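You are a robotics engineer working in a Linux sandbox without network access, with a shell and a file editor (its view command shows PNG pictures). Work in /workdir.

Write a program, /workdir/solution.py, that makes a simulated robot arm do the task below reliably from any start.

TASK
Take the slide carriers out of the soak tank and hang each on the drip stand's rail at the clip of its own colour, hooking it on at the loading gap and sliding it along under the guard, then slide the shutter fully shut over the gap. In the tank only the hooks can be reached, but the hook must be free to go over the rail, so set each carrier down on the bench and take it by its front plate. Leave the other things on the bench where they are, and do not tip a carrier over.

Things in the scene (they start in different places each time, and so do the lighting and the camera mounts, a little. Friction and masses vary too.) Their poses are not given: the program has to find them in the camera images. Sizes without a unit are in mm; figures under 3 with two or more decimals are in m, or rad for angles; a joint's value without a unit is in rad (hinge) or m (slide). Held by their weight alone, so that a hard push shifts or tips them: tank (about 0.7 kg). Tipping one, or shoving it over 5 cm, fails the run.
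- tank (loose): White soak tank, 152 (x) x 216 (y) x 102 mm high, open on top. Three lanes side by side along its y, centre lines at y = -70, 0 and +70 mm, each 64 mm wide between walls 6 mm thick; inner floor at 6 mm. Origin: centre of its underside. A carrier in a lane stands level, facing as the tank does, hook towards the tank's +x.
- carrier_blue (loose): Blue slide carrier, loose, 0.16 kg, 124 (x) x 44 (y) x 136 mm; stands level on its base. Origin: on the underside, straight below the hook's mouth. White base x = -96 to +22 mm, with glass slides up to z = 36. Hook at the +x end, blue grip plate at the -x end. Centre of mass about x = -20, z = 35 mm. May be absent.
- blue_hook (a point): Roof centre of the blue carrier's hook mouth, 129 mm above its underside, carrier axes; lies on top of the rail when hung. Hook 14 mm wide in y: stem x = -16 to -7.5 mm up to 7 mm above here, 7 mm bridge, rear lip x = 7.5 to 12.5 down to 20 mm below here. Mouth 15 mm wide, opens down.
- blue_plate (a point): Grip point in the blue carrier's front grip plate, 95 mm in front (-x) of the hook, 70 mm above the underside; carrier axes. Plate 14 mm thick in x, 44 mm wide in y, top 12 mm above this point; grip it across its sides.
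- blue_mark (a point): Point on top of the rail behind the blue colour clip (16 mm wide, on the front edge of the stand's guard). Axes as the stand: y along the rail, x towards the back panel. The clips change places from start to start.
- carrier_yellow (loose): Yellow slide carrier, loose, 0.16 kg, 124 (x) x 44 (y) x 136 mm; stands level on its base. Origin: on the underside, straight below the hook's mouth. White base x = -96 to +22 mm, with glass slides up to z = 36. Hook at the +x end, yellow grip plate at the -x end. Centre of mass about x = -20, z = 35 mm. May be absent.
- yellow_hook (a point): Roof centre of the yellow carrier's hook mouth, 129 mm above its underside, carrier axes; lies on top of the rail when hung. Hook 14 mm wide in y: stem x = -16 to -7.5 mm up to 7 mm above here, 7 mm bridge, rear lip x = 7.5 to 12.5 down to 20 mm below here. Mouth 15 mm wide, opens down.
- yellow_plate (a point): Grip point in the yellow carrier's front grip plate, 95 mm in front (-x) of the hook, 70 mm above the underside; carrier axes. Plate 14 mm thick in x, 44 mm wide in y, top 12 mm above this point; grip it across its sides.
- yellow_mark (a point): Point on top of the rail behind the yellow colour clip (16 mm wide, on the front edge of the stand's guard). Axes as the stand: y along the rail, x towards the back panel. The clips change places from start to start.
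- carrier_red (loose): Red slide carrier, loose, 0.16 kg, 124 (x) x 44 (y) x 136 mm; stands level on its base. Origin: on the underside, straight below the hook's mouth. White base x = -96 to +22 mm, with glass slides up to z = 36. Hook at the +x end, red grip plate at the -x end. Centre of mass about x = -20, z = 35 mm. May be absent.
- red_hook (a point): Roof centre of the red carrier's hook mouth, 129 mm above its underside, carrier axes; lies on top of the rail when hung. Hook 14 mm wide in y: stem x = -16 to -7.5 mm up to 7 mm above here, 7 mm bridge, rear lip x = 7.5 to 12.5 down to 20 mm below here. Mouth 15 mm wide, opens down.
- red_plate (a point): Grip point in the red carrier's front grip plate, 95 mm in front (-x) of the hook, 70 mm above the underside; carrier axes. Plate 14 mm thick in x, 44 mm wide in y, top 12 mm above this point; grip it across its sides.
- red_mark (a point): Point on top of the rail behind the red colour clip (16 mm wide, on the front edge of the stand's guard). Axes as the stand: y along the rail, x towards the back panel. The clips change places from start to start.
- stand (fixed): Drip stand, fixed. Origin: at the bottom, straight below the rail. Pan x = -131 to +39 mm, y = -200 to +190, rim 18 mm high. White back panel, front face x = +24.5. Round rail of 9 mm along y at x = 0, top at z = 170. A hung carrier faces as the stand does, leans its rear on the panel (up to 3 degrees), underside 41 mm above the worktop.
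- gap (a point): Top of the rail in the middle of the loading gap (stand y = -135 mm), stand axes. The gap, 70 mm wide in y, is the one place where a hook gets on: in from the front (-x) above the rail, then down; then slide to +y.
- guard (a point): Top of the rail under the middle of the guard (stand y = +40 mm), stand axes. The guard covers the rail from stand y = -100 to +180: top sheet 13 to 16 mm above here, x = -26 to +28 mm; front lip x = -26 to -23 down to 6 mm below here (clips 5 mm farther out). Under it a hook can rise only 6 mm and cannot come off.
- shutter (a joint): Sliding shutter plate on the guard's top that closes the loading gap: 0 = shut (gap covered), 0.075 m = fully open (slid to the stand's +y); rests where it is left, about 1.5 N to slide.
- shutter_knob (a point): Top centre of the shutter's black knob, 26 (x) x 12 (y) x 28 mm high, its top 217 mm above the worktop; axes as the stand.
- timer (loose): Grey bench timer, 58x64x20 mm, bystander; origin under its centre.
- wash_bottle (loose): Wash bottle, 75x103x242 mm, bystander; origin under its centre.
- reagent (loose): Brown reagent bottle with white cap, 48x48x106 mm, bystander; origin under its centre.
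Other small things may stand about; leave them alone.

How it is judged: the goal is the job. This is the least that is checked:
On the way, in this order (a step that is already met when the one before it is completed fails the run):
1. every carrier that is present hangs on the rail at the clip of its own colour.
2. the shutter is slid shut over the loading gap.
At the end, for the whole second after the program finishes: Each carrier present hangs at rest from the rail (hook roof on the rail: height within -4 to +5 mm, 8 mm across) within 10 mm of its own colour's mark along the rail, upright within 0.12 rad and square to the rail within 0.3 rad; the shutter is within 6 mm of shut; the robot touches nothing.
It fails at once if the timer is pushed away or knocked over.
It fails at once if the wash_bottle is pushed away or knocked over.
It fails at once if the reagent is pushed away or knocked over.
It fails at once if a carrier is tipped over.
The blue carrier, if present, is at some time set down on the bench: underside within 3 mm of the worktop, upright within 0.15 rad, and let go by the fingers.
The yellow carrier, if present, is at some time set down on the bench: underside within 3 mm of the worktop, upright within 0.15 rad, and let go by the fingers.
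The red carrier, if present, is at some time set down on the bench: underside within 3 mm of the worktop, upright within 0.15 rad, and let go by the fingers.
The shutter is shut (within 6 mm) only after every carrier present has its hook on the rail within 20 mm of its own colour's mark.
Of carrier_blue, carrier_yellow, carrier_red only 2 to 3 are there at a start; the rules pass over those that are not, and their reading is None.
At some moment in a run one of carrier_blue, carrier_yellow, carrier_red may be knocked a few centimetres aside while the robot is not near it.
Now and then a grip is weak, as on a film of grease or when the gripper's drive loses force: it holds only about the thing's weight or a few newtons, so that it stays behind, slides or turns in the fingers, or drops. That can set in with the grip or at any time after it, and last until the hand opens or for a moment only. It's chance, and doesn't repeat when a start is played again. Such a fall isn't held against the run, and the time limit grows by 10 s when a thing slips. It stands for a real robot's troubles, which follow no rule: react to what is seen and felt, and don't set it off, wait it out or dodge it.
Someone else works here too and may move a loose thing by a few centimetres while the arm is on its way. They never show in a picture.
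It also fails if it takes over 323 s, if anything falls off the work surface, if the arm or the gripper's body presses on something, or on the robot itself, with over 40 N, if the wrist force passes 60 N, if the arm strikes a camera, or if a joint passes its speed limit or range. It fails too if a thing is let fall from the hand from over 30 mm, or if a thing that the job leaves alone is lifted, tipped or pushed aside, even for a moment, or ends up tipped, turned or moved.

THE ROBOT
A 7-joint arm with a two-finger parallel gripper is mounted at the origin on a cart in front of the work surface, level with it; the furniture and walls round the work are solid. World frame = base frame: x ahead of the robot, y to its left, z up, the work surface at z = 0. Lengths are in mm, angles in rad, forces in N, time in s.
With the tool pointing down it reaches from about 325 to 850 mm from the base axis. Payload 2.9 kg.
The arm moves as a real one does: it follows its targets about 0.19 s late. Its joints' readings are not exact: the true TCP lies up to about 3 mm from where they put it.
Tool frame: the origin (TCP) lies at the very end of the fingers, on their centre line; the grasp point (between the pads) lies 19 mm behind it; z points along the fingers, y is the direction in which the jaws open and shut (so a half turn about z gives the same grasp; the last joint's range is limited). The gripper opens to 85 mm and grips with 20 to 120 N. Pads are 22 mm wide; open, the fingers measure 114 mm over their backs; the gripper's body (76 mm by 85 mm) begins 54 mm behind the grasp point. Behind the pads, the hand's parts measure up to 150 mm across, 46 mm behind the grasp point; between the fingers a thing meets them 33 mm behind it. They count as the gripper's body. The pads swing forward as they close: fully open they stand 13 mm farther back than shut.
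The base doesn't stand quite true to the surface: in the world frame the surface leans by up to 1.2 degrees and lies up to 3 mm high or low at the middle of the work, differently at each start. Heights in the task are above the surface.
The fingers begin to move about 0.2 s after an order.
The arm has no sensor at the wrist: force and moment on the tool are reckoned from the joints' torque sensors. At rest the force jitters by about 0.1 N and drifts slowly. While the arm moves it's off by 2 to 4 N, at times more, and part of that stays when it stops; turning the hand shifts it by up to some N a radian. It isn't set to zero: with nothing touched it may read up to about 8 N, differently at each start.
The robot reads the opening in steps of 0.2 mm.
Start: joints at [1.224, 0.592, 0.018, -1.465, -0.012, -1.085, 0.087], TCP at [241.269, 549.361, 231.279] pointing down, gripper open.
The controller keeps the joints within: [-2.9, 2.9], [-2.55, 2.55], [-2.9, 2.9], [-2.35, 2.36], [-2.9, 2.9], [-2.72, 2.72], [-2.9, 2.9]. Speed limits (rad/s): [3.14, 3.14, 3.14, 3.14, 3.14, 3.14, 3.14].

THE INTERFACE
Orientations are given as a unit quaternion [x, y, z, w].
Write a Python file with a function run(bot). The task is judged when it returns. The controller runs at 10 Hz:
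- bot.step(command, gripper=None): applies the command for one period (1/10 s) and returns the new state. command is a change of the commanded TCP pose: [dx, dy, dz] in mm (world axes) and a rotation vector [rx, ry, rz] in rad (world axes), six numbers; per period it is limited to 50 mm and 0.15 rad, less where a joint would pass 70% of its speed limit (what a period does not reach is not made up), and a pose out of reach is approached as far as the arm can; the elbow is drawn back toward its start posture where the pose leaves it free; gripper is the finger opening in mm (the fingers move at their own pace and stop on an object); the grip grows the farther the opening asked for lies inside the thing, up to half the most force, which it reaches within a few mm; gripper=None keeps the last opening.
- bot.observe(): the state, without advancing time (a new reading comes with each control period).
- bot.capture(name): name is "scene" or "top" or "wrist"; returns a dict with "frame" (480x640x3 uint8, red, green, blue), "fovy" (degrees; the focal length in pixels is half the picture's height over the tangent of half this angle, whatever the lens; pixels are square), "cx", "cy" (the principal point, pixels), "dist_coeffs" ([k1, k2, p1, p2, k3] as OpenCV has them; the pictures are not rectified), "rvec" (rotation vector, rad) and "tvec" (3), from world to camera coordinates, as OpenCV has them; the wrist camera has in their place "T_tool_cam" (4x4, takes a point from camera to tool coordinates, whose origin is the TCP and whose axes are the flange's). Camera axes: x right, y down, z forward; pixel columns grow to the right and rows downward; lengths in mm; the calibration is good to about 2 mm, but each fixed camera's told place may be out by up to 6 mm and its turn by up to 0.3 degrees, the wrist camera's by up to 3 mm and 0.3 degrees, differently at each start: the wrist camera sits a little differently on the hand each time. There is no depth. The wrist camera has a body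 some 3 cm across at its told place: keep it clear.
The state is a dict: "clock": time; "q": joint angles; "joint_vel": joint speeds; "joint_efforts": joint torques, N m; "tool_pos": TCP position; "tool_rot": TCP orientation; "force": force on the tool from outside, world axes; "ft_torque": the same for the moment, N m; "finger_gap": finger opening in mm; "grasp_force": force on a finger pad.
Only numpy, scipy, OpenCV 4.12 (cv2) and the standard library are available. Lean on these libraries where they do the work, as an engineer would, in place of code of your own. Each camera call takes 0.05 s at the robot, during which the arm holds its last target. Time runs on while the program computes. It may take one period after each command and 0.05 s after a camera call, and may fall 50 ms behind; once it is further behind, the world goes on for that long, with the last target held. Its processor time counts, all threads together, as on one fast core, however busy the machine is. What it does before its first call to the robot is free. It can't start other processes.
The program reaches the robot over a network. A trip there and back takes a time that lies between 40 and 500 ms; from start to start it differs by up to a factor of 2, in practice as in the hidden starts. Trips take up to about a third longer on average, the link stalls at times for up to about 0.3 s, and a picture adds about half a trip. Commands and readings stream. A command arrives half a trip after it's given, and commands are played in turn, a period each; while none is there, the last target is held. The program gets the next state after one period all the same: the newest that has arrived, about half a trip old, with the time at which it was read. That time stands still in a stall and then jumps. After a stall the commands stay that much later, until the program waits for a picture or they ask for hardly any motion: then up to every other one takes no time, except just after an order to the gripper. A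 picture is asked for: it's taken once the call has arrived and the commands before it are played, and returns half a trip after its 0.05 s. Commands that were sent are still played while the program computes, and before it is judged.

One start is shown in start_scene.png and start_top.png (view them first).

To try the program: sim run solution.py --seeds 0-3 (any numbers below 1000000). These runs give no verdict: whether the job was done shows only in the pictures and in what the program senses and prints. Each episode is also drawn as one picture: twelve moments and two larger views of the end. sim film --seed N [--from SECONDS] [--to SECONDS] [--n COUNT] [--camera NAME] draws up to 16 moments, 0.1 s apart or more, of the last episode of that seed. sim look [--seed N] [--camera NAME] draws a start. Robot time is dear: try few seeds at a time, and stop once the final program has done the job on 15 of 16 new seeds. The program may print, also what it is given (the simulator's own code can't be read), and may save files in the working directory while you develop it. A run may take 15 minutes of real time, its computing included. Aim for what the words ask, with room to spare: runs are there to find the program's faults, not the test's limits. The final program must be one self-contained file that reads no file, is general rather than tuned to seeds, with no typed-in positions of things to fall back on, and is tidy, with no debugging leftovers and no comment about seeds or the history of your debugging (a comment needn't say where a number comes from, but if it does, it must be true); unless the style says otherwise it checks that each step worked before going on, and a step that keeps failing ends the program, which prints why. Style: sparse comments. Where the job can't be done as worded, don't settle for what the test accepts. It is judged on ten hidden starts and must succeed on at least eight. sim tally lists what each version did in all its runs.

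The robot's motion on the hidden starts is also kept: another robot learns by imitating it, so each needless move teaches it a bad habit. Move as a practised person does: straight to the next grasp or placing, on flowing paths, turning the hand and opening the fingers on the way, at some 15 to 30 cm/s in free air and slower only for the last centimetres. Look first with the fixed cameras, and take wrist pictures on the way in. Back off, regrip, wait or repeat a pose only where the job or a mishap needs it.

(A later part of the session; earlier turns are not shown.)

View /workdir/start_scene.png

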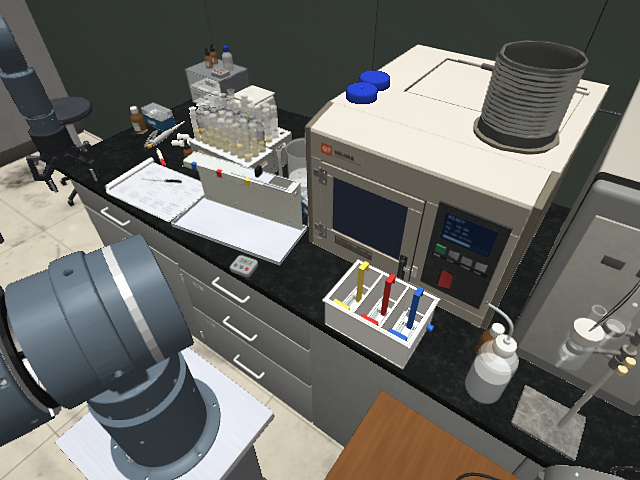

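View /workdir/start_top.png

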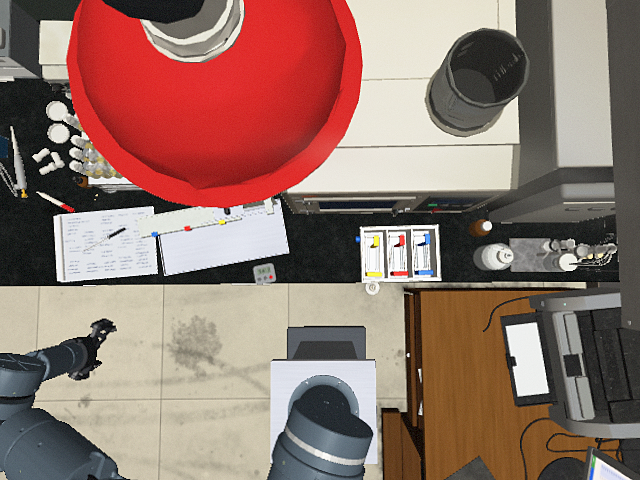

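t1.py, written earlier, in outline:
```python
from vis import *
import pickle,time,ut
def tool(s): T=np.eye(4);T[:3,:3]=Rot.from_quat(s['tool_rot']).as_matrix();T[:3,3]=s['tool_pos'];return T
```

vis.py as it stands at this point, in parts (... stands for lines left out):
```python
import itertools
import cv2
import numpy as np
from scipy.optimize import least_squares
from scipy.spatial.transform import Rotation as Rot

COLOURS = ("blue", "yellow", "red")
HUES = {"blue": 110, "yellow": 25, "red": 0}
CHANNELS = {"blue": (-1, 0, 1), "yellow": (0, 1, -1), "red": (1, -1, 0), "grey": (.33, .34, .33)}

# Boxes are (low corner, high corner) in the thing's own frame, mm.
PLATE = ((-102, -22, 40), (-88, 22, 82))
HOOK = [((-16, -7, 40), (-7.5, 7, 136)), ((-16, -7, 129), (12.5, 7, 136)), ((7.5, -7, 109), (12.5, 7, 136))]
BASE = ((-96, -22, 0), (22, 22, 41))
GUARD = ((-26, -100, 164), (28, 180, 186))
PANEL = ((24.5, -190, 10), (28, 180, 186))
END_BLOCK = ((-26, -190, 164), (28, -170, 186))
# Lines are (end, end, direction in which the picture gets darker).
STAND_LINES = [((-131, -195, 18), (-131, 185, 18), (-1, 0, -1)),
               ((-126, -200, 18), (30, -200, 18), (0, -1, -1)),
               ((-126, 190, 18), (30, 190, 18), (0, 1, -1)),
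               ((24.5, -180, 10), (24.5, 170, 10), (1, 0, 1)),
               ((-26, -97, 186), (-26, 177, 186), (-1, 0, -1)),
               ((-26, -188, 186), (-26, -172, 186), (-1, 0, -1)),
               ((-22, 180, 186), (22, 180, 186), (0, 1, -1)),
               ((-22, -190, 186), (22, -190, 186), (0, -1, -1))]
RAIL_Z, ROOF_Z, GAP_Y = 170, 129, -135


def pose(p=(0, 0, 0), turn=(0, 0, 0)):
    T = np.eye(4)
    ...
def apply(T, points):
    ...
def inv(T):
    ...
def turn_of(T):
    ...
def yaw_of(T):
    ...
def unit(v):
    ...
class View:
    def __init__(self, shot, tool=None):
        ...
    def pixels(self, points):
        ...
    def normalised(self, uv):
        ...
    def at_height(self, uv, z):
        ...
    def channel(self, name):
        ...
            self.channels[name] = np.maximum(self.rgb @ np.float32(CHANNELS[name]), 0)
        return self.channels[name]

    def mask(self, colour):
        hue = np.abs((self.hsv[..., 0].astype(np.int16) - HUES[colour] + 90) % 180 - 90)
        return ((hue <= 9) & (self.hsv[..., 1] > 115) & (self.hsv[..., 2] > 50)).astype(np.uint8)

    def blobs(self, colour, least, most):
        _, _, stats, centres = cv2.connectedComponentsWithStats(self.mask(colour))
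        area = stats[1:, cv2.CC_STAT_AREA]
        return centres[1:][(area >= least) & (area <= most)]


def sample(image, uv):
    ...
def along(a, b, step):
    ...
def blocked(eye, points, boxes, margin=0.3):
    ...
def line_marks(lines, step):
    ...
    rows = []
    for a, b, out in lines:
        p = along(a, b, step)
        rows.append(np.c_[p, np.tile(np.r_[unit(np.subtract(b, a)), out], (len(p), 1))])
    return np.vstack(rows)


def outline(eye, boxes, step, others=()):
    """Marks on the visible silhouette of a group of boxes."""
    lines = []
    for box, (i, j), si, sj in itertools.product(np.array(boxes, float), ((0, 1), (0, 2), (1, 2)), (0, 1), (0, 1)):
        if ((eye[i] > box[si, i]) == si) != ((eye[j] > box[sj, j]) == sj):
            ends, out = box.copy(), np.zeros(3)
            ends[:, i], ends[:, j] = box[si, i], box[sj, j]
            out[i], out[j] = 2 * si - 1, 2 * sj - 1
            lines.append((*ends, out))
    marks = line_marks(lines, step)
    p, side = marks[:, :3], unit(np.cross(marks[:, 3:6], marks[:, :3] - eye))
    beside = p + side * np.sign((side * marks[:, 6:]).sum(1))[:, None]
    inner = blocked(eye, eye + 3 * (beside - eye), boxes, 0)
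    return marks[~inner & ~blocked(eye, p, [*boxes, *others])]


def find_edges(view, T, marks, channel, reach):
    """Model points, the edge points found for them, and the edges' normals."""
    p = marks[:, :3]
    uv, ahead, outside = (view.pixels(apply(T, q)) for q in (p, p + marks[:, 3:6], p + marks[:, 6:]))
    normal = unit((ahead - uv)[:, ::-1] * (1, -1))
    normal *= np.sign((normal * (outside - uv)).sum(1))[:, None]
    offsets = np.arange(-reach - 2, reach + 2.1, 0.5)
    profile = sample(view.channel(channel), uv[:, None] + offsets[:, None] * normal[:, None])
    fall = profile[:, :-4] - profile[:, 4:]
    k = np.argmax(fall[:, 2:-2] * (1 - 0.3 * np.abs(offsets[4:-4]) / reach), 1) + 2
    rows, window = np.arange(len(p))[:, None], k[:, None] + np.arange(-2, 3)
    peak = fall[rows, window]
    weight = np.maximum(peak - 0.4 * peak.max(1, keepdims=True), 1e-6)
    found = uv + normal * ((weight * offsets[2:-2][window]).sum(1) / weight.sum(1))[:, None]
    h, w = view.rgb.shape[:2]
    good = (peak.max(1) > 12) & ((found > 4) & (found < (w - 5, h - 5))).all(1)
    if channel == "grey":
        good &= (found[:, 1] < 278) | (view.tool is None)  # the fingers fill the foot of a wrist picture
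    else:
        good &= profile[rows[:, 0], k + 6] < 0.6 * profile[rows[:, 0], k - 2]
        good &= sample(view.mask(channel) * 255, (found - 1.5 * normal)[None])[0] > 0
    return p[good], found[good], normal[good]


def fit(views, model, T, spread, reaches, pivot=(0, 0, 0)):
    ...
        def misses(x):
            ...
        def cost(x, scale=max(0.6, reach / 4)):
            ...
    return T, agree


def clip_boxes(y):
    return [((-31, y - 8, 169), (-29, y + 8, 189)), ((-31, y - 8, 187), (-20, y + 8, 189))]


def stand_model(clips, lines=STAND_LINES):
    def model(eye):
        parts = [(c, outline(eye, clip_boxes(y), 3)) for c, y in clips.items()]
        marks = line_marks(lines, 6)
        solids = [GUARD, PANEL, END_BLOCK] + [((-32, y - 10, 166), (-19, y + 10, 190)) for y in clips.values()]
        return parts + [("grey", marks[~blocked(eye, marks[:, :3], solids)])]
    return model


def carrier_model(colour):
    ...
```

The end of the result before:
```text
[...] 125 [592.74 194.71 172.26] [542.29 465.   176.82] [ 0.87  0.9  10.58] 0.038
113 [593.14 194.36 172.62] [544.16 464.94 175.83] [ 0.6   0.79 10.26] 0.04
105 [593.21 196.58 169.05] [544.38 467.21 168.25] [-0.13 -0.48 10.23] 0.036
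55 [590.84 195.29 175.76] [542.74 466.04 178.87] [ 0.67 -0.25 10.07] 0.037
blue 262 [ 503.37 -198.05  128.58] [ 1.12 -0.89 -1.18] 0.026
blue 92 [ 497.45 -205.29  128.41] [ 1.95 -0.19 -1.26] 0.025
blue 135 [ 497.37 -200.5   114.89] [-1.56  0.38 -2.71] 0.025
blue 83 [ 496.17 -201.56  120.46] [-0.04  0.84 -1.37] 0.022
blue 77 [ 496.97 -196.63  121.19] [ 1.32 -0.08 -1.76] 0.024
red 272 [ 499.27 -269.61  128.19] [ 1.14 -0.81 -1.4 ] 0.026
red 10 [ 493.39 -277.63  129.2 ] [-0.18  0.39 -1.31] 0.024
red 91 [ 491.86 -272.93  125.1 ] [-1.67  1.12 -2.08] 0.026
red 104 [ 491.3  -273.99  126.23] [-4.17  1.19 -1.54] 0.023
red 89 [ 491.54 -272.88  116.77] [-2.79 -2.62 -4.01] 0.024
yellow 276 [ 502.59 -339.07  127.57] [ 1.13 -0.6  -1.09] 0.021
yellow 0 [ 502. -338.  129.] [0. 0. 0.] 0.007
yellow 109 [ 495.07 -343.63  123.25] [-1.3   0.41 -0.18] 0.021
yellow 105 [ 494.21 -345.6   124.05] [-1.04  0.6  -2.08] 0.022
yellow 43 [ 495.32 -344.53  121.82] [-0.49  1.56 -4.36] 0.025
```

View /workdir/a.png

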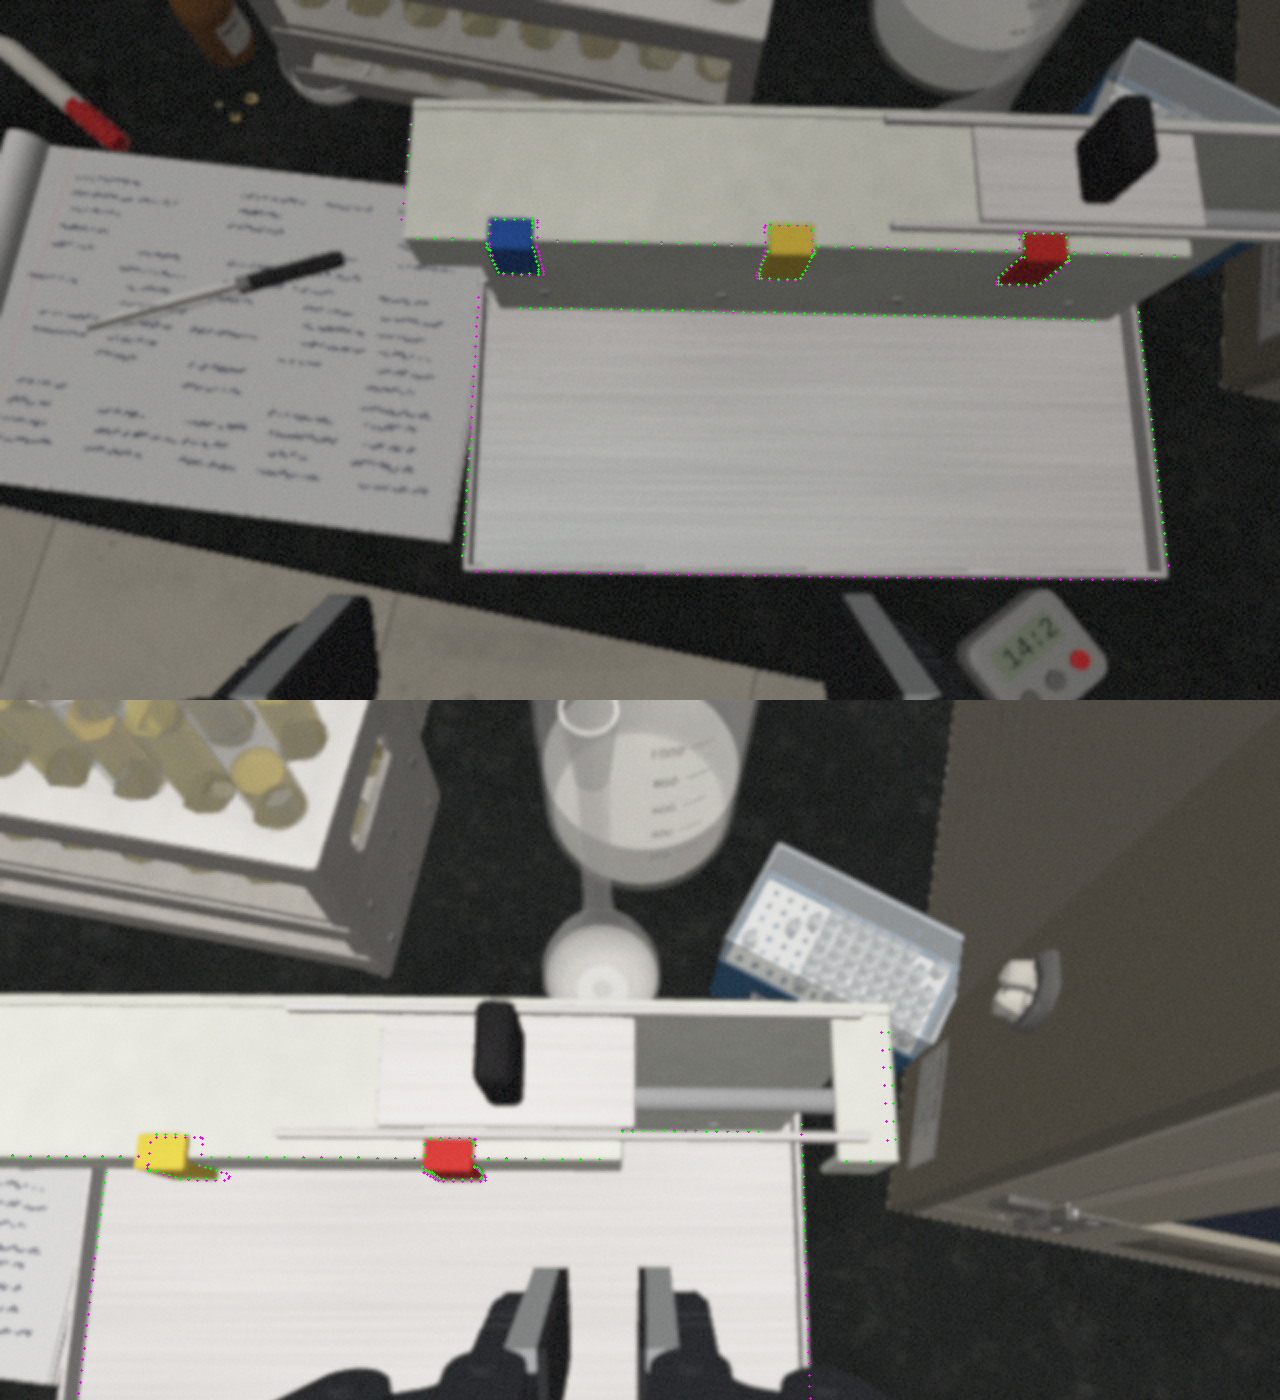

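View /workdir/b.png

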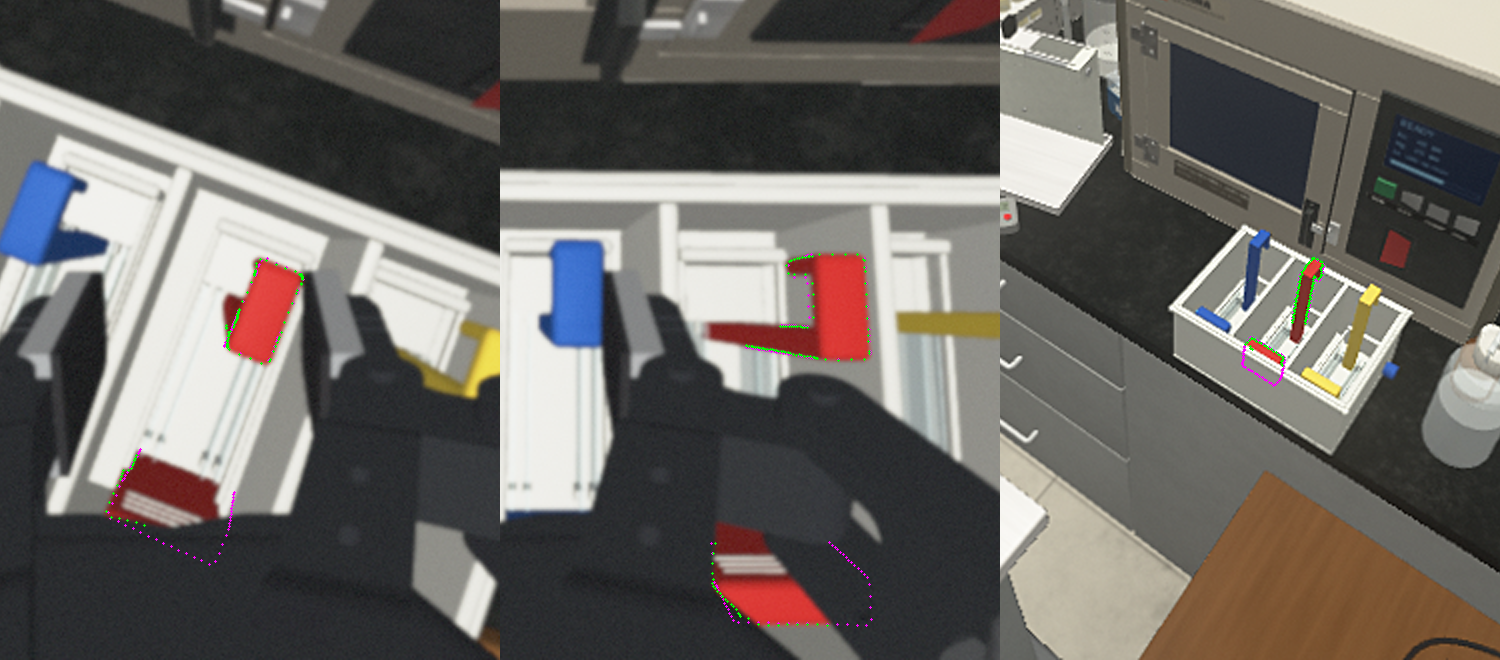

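```bash
cd /workdir; python3 - <<'E'
s=open('vis.py').read()
s=s.replace('''HOOK = [((-16, -7, 40), (-7.5, 7, 136))''','''HOOK = [((-16, -7, 8), (-7.5, 7, 136))''').replace("BASE = ((-96, -22, 0), (22, 22, 41))","BASE = ((-96, -22, 0), (-20, 22, 41))")
s=s.replace('''               ((-126, 190, 18), (30, 190, 18), (0, 1, -1)),
''','')
s=s.replace('''               ((-22, 180, 186),''','''               ((-14, -170, 186), (18, -170, 186), (0, 1, -1)),
               ((-22, 180, 186),''')
a=s.index('def outline'); b=s.index('def find_edges')
s=s[:a]+'''def outline(eye, boxes, step, radius=0.0, others=()):
    """Marks on the visible silhouette of a group of boxes whose edges are rounded."""
    lines, cores = [], np.array(boxes, float) + [[radius], [-radius]]
    for box, (i, j), si, sj in itertools.product(cores, ((0, 1), (0, 2), (1, 2)), (0, 1), (0, 1)):
        if ((eye[i] > box[si, i]) == si) != ((eye[j] > box[sj, j]) == sj):
            ends, out = box.copy(), np.zeros(3)
            ends[:, i], ends[:, j] = box[si, i], box[sj, j]
            out[i], out[j] = 2 * si - 1, 2 * sj - 1
            lines.append((*ends, out))
    marks = line_marks(lines, step)
    side = unit(np.cross(marks[:, 3:6], marks[:, :3] - eye))
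    marks[:, 6:] = side * np.sign((side * marks[:, 6:]).sum(1))[:, None]
    marks[:, :3] += radius * marks[:, 6:]
    inner = blocked(eye, eye + 3 * (marks[:, :3] + marks[:, 6:] - eye), boxes, 0)
    return marks[~inner & ~blocked(eye, marks[:, :3], [*boxes, *others])]


'''+s[b:]
s=s.replace('''    if channel == "grey":
        good &= (found[:, 1] < 278) | (view.tool is None)  # the fingers fill the foot of a wrist picture
    else:
''','''    if channel != "grey":
''')
a=s.index('def stand_model')
s=s[:a]+'''def clip_model(clips):
    return lambda eye: [(c, outline(eye, clip_boxes(y), 2)) for c, y in clips.items()]


def stand_model(clips):
    marks = line_marks(STAND_LINES, 6)
    solids = [GUARD, PANEL, END_BLOCK] + [((-32, y - 10, 166), (-19, y + 10, 190)) for y in clips.values()]
    return lambda eye: clip_model(clips)(eye) + [("grey", marks[~blocked(eye, marks[:, :3], solids)])]


def carrier_model(colour):
    return lambda eye: [(colour, outline(eye, [PLATE, *HOOK], 3, RAD, [BASE]))]
RAD=1.5

def fit_stand(views, T, clips, reach):
    """The stand's pose and its clips' places, refined from a guess."""
    pivot, spread = (-26, 40, 186), [5, 5, 5, .015, .015, .02]
    T, _ = fit(views, clip_model(clips), T, [5, 5, 2, .005, .002, .01], (reach, 4), pivot)
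    for reaches in ((7, 4), (3, 2)):
        T, agree = fit(views, stand_model(clips), T, spread, reaches, pivot)
        for c, y in clips.items():
            moved, _ = fit(views, clip_model({c: y}), T, [1, 5, 1, 1e-5, 1e-5, 1e-5], (5, 3))
            clips = {**clips, c: y + (inv(T) @ moved)[1, 3]}
    return T, clips, agree


def find_stand(scene, top):
    """The three clips stand in a row, about a guard's third apart."""
    spots = [scene.at_height(scene.blobs(c, 12, 120), 182) for c in COLOURS]
    near = [cv2.dilate(top.mask(c) * 255, np.ones((9, 9))) for c in COLOURS]
    best = None
    for row in itertools.product(*spots):
        row = np.array(row)
        ends = row[np.argsort(row[:, 1])]
        axis = unit(ends[2] - ends[0])
        steps = np.diff(ends @ axis)
        if steps.min() < 60 or steps.max() > 130:
            continue
        unseen = sum(sample(m, top.pixels(p)[None])[0, 0] == 0 for m, p in zip(near, row))
        cost = np.linalg.norm(np.cross(ends[1] - ends[0], axis)) + 5 * unseen
        if cost < 14 and (best is None or cost < best[0]):
            best = cost, row, np.arctan2(-axis[0], axis[1])
    if best is None:
        raise Failure("the stand's clips are not in the pictures")
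    _, row, yaw = best
    T = pose(row.mean(0), (0, 0, yaw)) @ pose((29, -45, -182))
    return fit_stand([scene, top], T, dict(zip(COLOURS, apply(inv(T), row)[:, 1])), 6)[:2]


def find_carrier(views, colour, stand, heights):
    """Search the fixed pictures for an upright carrier of this colour; None if there is none."""
    scene, top = views
    body = np.vstack([along((-95, -18, 80), (-95, 18, 80), 7), along((-12, 0, 134), (10, 0, 134), 7),
                      along((-12, 0, 90), (-12, 0, 130), 13)])
    blobs = top.blobs(colour, 15, 400)
    guesses = []
    for z in heights if len(blobs) else ():
        for p in apply(inv(stand), top.at_height(blobs, z + 78)):
            guesses += [stand @ pose((*p[:2], z), (0, 0, yaw)) @ pose((95, 0, 0)) for yaw in np.arange(-1.6, 1.4, 0.08)]
    if not guesses:
        return None
    points = np.vstack([apply(T, body) for T in guesses])
    cost = 0
    for view in views:
        distance = np.minimum(cv2.distanceTransform(1 - view.mask(colour), cv2.DIST_L2, 3), 8)
        cost = cost + (8 - sample(8 - distance, view.pixels(points).reshape(len(guesses), -1, 2))).mean(1)
    if cost.min() > 5:
        return None
    T, agree = fit(views, carrier_model(colour), guesses[np.argmin(cost)], [6, 6, 4, .01, .01, .08], (5, 3, 2), (-50, 0, 100))
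    return T


class Failure(Exception):
    pass
'''
open('vis.py','w').write(s)
E
cat > t2.py <<'E'
from t1 import *
t=time.process_time();T0,cl=find_stand(*F); print(T0[:3,3],np.degrees(turn_of(T0)),cl,time.process_time()-t)
ims=[]
for w in W[:7]:
    t=time.process_time();T,c2,n=fit_stand([w],T0,cl,24)
    print(n,apply(T,(0,-135,170)),apply(T,(0,140,170)),np.degrees(turn_of(T)),np.array(list(c2.values())),round(time.process_time()-t,3)); ims.append(draw(w,stand_model(c2),T))
ut.save('a.png',np.vstack([ims[1][:800],ims[5][:800]]))
for c in COLOURS:
    t=time.process_time();T=find_carrier(F,c,T0,[6]); print(c,T[:3,3],np.degrees(turn_of(T)),time.process_time()-t)
E
python3 t2.py
```

View /workdir/a.png

```text
[ 365.4  -344.78  -18.04] [ 1.36  2.77 -0.33] {'blue': np.float64(106.94878407962335), 'yellow': np.float64(-16.978465503026484), 'red': np.float64(43.917496712820196)} 0.19304268999999996
0 [ 372.74 -483.79  148.54] [ 374.5  -208.87  155.01] [ 1.36  2.77 -0.33] [106.95 -16.98  43.92] 0.036
0 [ 372.74 -483.79  148.54] [ 374.5  -208.87  155.01] [ 1.36  2.77 -0.33] [106.95 -16.98  43.92] 0.037
0 [ 372.74 -483.79  148.54] [ 374.5  -208.87  155.01] [ 1.36  2.77 -0.33] [106.95 -16.98  43.92] 0.036
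0 [ 372.74 -483.79  148.54] [ 374.5  -208.87  155.01] [ 1.36  2.77 -0.33] [106.95 -16.98  43.92] 0.037
0 [ 372.74 -483.79  148.54] [ 374.5  -208.87  155.01] [ 1.36  2.77 -0.33] [106.95 -16.98  43.92] 0.036
0 [ 372.74 -483.79  148.54] [ 374.5  -208.87  155.01] [ 1.36  2.77 -0.33] [106.95 -16.98  43.92] 0.036
0 [ 372.74 -483.79  148.54] [ 374.5  -208.87  155.01] [ 1.36  2.77 -0.33] [106.95 -16.98  43.92] 0.041
blue [ 502.5  -193.01  -11.  ] [1.68 1.5  0.98] 0.043685702999999965
yellow [ 501.96 -336.31   -4.6 ] [ 0.98  1.47 -1.17] 0.037129326999999934
red [ 498.37 -265.93   -9.09] [ 1.3   1.54 -0.59] 0.039170392999999804
```

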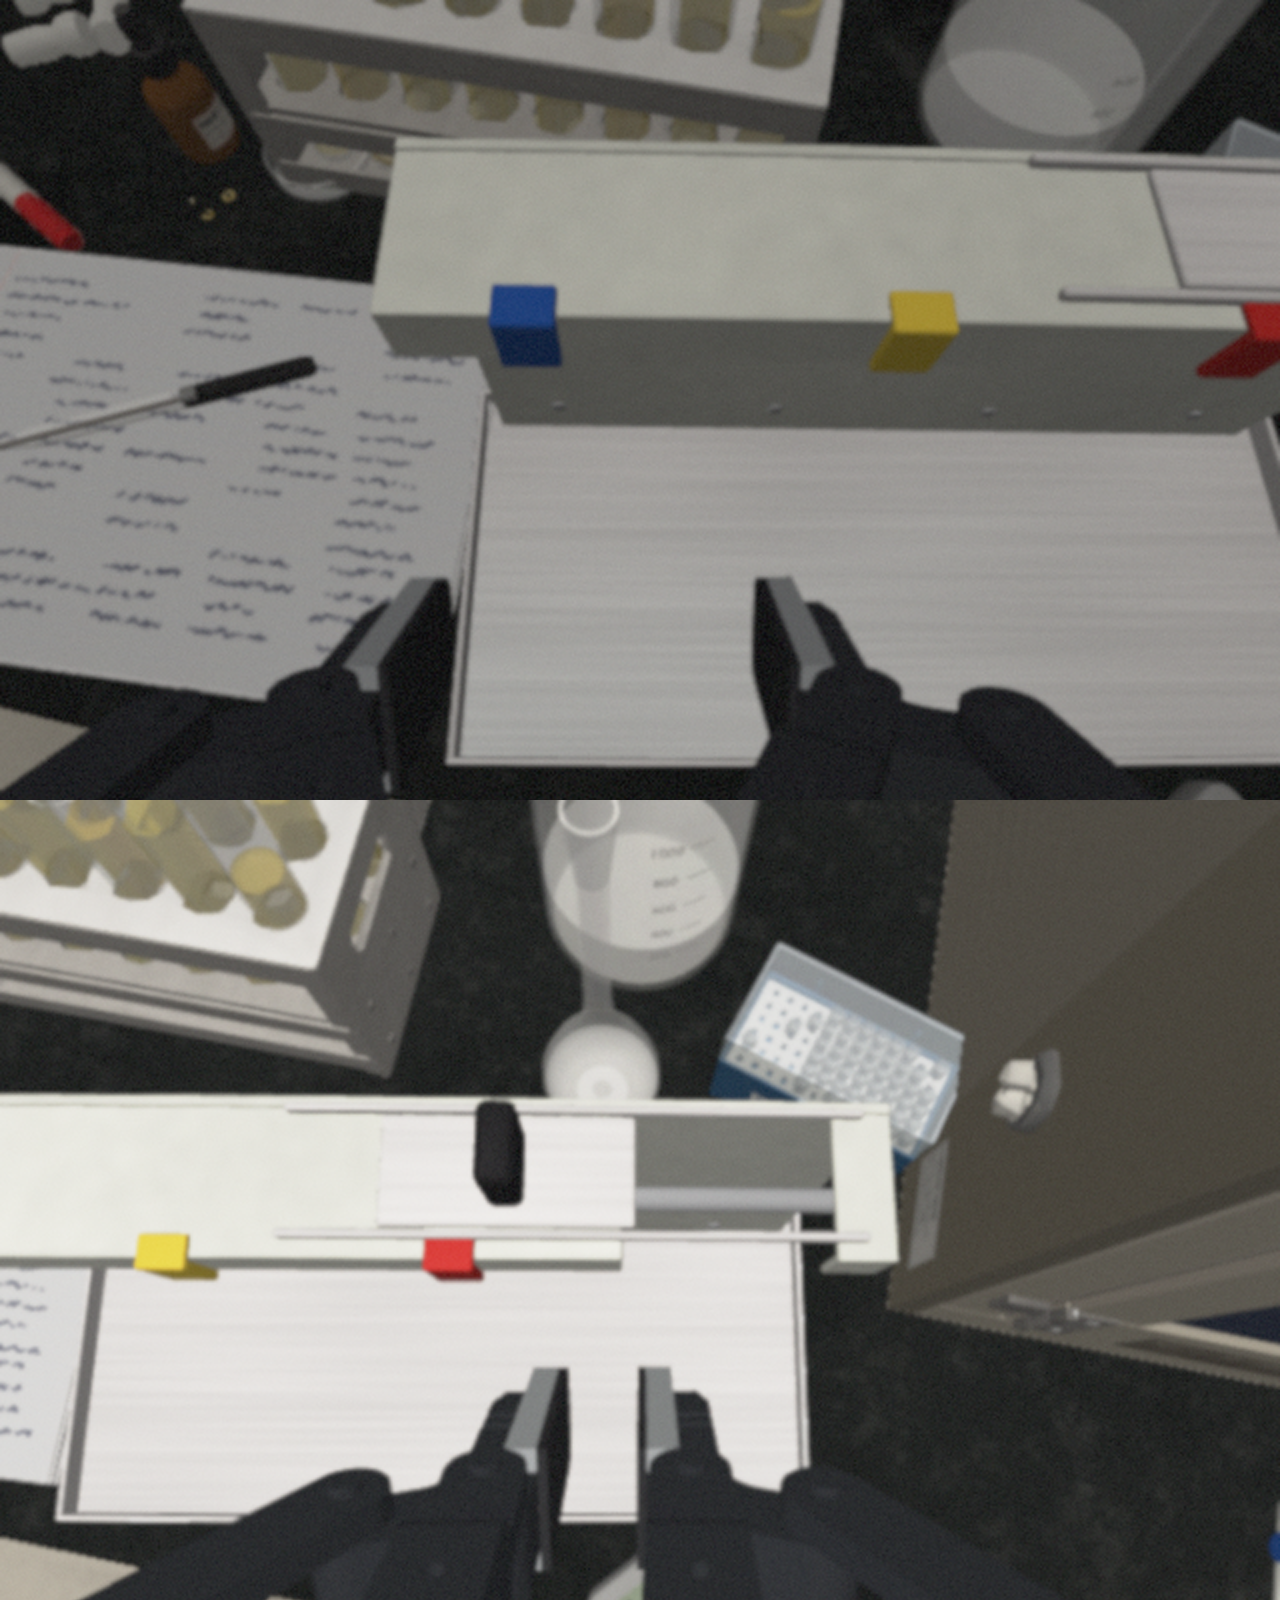

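```bash
cd /workdir; python3 - <<'E'
s=open('vis.py').read()
a=s.index('    best = None\n    for row'); b=s.index('def find_carrier')
s=s[:a]+'''    fits = []
    for row in itertools.product(*spots):
        row = np.array(row)
        ends = row[np.argsort(row[:, 1])]
        axis = unit(ends[2] - ends[0])
        steps = np.diff(ends @ axis)
        if steps.min() < 60 or steps.max() > 130 or np.linalg.norm(np.cross(ends[1] - ends[0], axis)) > 10:
            continue
        if sum(sample(m, top.pixels(p)[None])[0, 0] > 0 for m, p in zip(near, row)) >= 2:
            T = pose(row.mean(0), (0, 0, np.arctan2(-axis[0], axis[1]))) @ pose((29, -45, -182))
            fits.append(fit_stand([scene, top], T, dict(zip(COLOURS, apply(inv(T), row)[:, 1])), 6))
    T, clips, agree = max(fits, key=lambda f: f[2], default=(None, None, 0))
    if agree < 200:
        raise Failure("the stand is not in the pictures")
    return T, clips


'''+s[b:]
open('vis.py','w').write(s)
E
python3 t2.py
```

View /workdir/a.png

```text
Traceback (most recent call last):
  File "/workdir/t2.py", line 2, in <module>
    t=time.process_time();T0,cl=find_stand(*F); print(T0[:3,3],np.degrees(turn_of(T0)),cl,time.process_time()-t)
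                                ~~~~~~~~~~^^^^
  File "/workdir/vis.py", line 247, in find_stand
    raise Failure("the stand is not in the pictures")
vis.Failure: the stand is not in the pictures
```

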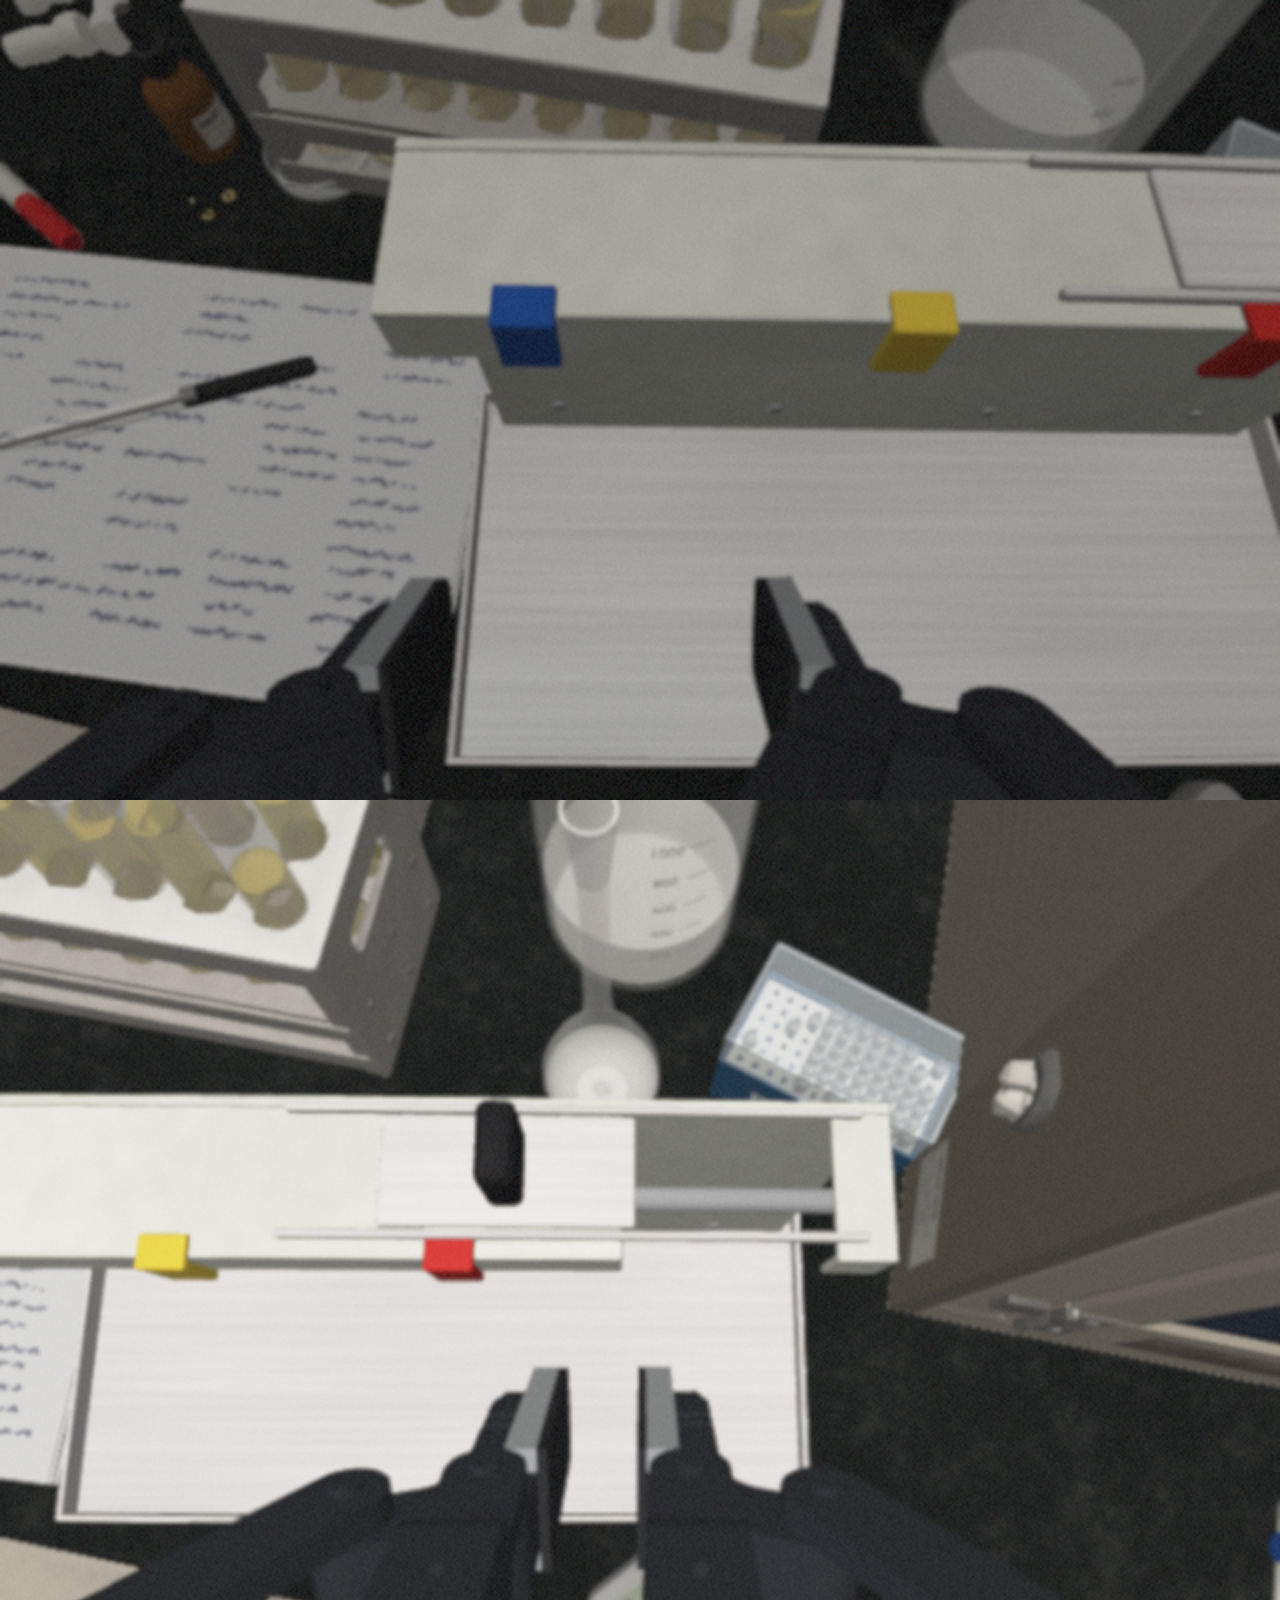

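```bash
cd /workdir; python3 - <<'E'
s=open('vis.py').read()
a=s.index('def find_stand'); b=s.index('def find_carrier')
s=s[:a]+'''def find_stand(scene, top):
    """Find the row of three clips at the guard's height; one of them may be hidden from above."""
    heights, fits = np.arange(164, 202, 3), []
    spots = []
    for c in COLOURS:
        rays = np.array([scene.at_height(scene.blobs(c, 10, 120), z) for z in heights]).swapaxes(0, 1)
        spots.append([(ray, top.distance(c, ray)) for ray in rays])
    for trio in itertools.product(*spots):
        cost = np.sort([d for _, d in trio], 0)[:2].sum(0)
        row = np.array([ray[cost.argmin()] for ray, _ in trio])
        ends = row[np.argsort(row[:, 1])]
        axis = unit(ends[2] - ends[0])
        steps = np.diff(ends @ axis)
        if cost.min() < 8 and 60 < steps.min() and steps.max() < 130 and np.linalg.norm(np.cross(ends[1] - ends[0], axis)) < 10:
            T = pose(row.mean(0), (0, 0, np.arctan2(-axis[0], axis[1]))) @ pose((29, -45, -182))
            fits.append(fit_stand([scene, top], T, dict(zip(COLOURS, apply(inv(T), row)[:, 1])), 6))
    T, clips, agree = max(fits, key=lambda f: f[2], default=(None, None, 0))
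    if agree < 200:
        raise Failure("the stand is not in the pictures")
    return T, clips


'''+s[b:]
s=s.replace('''    def blobs(self''','''    def distance(self, colour, points, most=8):
        """How many pixels each point lies from the colour."""
        key = ("distance", colour)
        if key not in self.channels:
            self.channels[key] = cv2.distanceTransform(1 - self.mask(colour), cv2.DIST_L2, 3)
        uv = self.pixels(points).round().astype(int).clip(0, np.array(self.rgb.shape[1::-1]) - 1)
        return np.minimum(self.channels[key][uv[:, 1], uv[:, 0]], most).reshape(np.shape(points)[:-1])

    def blobs(self''')
a=s.index('    points = np.vstack([apply(T, body)'); b=s.index('    if cost.min() > 5')
s=s[:a]+'''    points = np.array([apply(T, body) for T in guesses])
    cost = sum(view.distance(colour, points).mean(1) for view in views)
'''+s[b:]
open('vis.py','w').write(s)
E
python3 t2.py
```

```text
[571.38 333.98   3.02] [ 0.15  0.93 10.46] {'blue': np.float64(143.93271043738443), 'yellow': np.float64(45.34396218061207), 'red': np.float64(-45.71152476774549)} 0.33985186599999995
334 [592.29 192.7  170.8 ] [543.07 463.25 173.53] [ 0.51  0.71 10.31] [143.53  45.14 -45.38] 0.11
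245 [593.15 192.66 169.73] [542.59 462.92 174.6 ] [ 0.95  0.75 10.6 ] [143.89  45.35 -45.71] 0.12
231 [594.12 194.56 171.05] [543.87 464.9  175.36] [ 0.8   1.13 10.54] [144.17  45.35 -45.73] 0.102
156 [592.94 195.   172.11] [543.29 465.45 176.03] [ 0.73  0.99 10.41] [143.93  45.22 -45.28] 0.1
172 [593.27 194.65 172.69] [543.78 465.14 175.9 ] [ 0.6   0.77 10.37] [143.93  45.34 -45.35] 0.092
142 [593.26 195.1  174.15] [542.73 465.39 178.35] [ 0.84  0.47 10.59] [143.93  45.46 -44.53] 0.109
93 [590.91 195.75 176.53] [542.54 466.45 179.37] [ 0.6  -0.06 10.13] [143.93  45.34 -45.72] 0.09
blue [ 504.7  -195.58   18.  ] [ 0.4   0.25 -2.2 ] 0.04070266999999994
yellow [ 503.33 -337.18    4.62] [ 0.65  0.4  -1.69] 0.042293914000000044
red [ 500.21 -267.7    11.17] [ 0.23  0.26 -1.95] 0.038490499000000344
```

View /workdir/a.png

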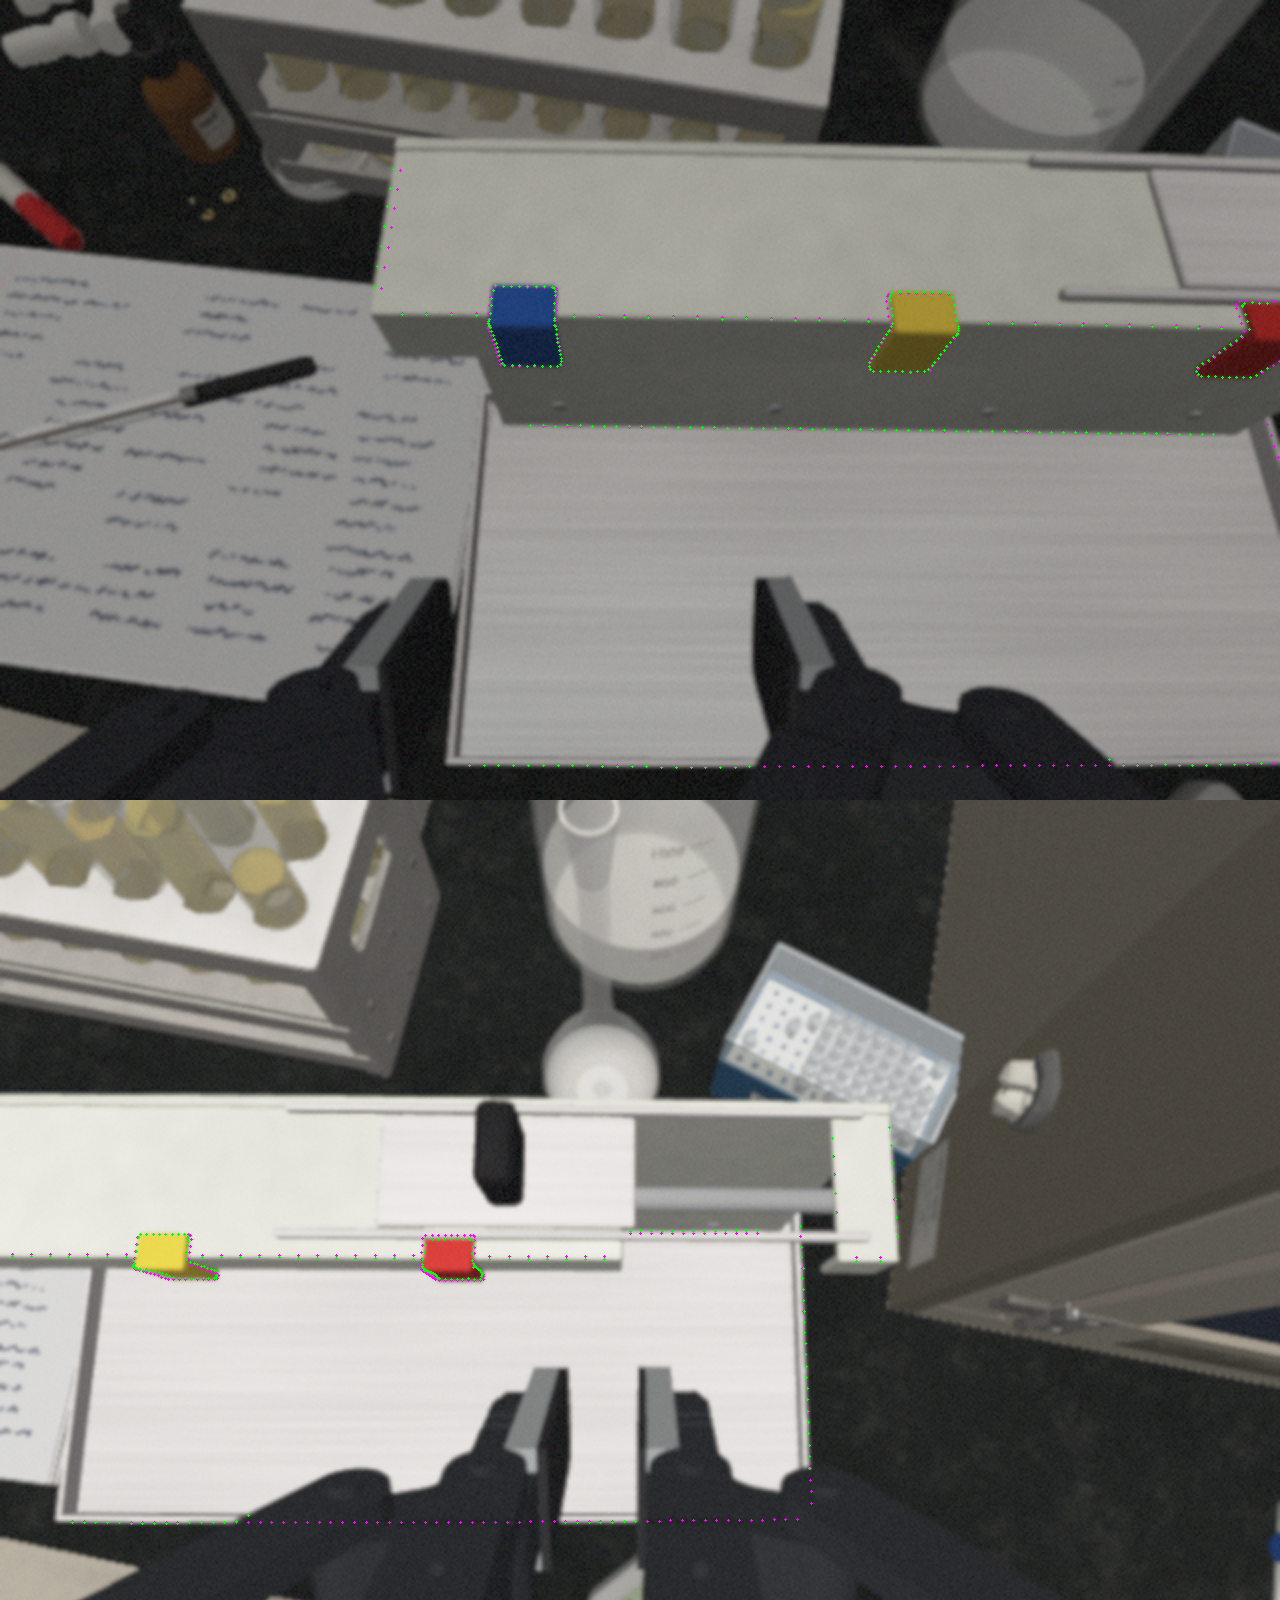

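```bash
cd /workdir; cat > cal.py <<'E'
from t1 import *
import vis
def calib(sets,fixf=False):
  # sets: list of (views, T0, clips)
  obs=[]
  for si,(Ws,T0,cl) in enumerate(sets):
    for vi,w in enumerate(Ws):
      T,c2,n=fit_stand([w],T0,cl,24); eye=apply(inv(T),w.eye)
      for ci,c in enumerate(COLOURS):
        p,uv,nn=find_edges(w,T,outline(eye,clip_boxes(c2[c]),2),c,3)
        if len(p): p=p-(0,c2[c],0); obs.append((si,vi,w,'clip',ci,p,w.normalised(uv),nn))
      solids=[GUARD,PANEL,END_BLOCK]+[((-32,y-10,166),(-19,y+10,190)) for y in c2.values()]
      for li,l in enumerate(STAND_LINES):
        m=line_marks([l],4); m=m[~blocked(eye,m[:,:3],solids)]
        if len(m)==0: continue
        p,uv,nn=find_edges(w,T,m,'grey',5)
        if len(p)>2: obs.append((si,vi,w,'line',li,p,w.normalised(uv),nn))
  NS=18; nv=[len(s[0]) for s in sets]
  def res(x,verbose=False):
    g=x[:10]; out=[]
    for si,vi,w,kind,k,p,t,nn in obs:
      y=x[10+NS*si:][:NS]; T=sets[si][1]@pose(y[:3],y[3:6]*.01); p=p.copy()
      if kind=='clip':
        p[:,1]+=sets[si][2][COLOURS[k]]+y[6+k]
        p[:,2]+=np.where(p[:,2]>188.9,g[0],0)+np.where(p[:,2]<169.1,g[1],0); p[:,0]+=np.where(p[:,0]<-30.9,g[2],0)+np.where(p[:,0]>-20.1,g[3],0)
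      elif k==2: p[:,2]+=g[4]
      q=apply(pose(y[9:12],y[12:15]*.01)@w.to_cam@T,p)
      r=w.f*((q[:,:2]/q[:,2:]*(1+y[15]*.01)-t)*nn).sum(1)+(g[5] if kind=='clip' else g[6])
      out.append(r)
      if verbose: print(si,vi,kind,k,len(r),np.median(r).round(2),r.std().round(2))
    pr=[np.r_[x[10+NS*i:][9:12]/1.5,x[10+NS*i:][12:15]/.3,x[10+NS*i+15]*(100 if fixf else .5),x[10+NS*i+16:][:2]] for i in range(len(sets))]
    return np.r_[np.concatenate(out),np.concatenate(pr),g*.1]
  s=least_squares(res,np.zeros(10+NS*len(sets)),loss='cauchy',f_scale=.5)
  print('cost',s.cost,'cliptop,bottom,front,back,floor,biasclip,biasgrey',s.x[:7])
  for i,st in enumerate(sets):
    y=s.x[10+NS*i:][:NS];T=st[1]@pose(y[:3],y[3:6]*.01)
    print(apply(T,(0,-135,170)),apply(T,(0,140,170)),np.degrees(turn_of(T)),np.array(list(st[2].values()))+y[6:9],'cam',y[9:12],y[12:15]*.573,'f%',y[15])
  return res,s
if __name__=='__main__':
  T0,cl=find_stand(*F)
  calib([(W[:7],T0,cl)],True)
  res,s=calib([(W[:7],T0,cl)]); res(s.x,True)
E
python3 cal.py
```

```text
cost 158.23277574987776 cliptop,bottom,front,back,floor,biasclip,biasgrey [ 0.1  -0.73  0.06 -0.01 -4.15 -0.59  0.66]
[592.81 198.29 172.88] [540.76 468.29 176.62] [ 0.77  0.19 10.91] [141.47  44.47 -45.18] cam [ 3.54  0.15 -0.61] [-0.06 -0.07  0.42] f% 0.0001378120167889806
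cost 158.19361395797625 cliptop,bottom,front,back,floor,biasclip,biasgrey [ 0.11 -0.74  0.07 -0.01 -4.17 -0.59  0.64]
[592.82 198.26 172.91] [540.76 468.27 176.64] [ 0.76  0.18 10.91] [141.46  44.46 -45.19] cam [ 3.51  0.15 -0.5 ] [-0.06 -0.07  0.42] f% 0.05643476479429356
0 0 clip 0 54 -0.06 0.3
0 0 clip 1 54 -0.26 0.25
0 0 clip 2 54 -0.33 0.71
0 0 line 0 95 -0.09 0.18
0 0 line 1 39 -0.56 0.19
0 0 line 2 87 0.28 0.16
0 0 line 3 53 -0.13 0.16
0 0 line 6 10 1.46 0.49
0 1 clip 0 54 0.13 0.31
0 1 clip 1 54 -0.29 0.66
0 1 clip 2 31 0.1 1.3
0 1 line 0 51 0.35 1.12
0 1 line 2 87 0.0 0.14
0 1 line 3 42 -0.27 0.16
0 1 line 6 10 2.19 0.2
0 2 clip 0 12 0.19 0.73
0 2 clip 1 54 -0.01 0.65
0 2 clip 2 54 0.08 0.46
0 2 line 0 14 0.76 2.38
0 2 line 1 39 -0.03 0.11
0 2 line 2 87 -0.37 0.19
0 2 line 3 47 0.27 0.26
0 3 clip 1 8 0.25 0.71
0 3 clip 2 54 0.37 0.7
0 3 line 0 9 -0.71 2.44
0 3 line 1 28 0.85 0.34
0 3 line 2 87 0.3 0.18
0 3 line 3 26 -0.51 0.14
0 3 line 4 4 -0.01 0.17
0 3 line 5 8 -0.22 1.04
0 4 clip 2 43 0.62 0.85
0 4 line 0 58 -0.55 1.19
0 4 line 1 39 0.18 0.15
0 4 line 2 82 -0.04 0.14
0 4 line 3 18 0.39 0.18
0 4 line 4 4 -0.22 0.16
0 5 clip 1 54 -0.13 1.78
0 5 clip 2 53 0.36 0.92
0 5 line 0 37 -0.04 1.4
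0 5 line 1 33 0.47 0.14
0 5 line 2 20 -1.37 0.29
0 5 line 3 38 0.1 0.1
0 5 line 4 4 -0.13 0.03
0 5 line 5 8 0.56 0.3
0 5 line 7 11 0.41 0.2
0 6 clip 2 49 -0.02 0.84
0 6 line 0 26 0.39 2.77
0 6 line 1 35 -0.44 0.23
0 6 line 2 8 -0.43 2.49
0 6 line 3 9 -1.05 2.12
0 6 line 4 4 -0.85 0.09
0 6 line 5 8 2.66 0.3
0 6 line 7 11 -1.82 0.13
```

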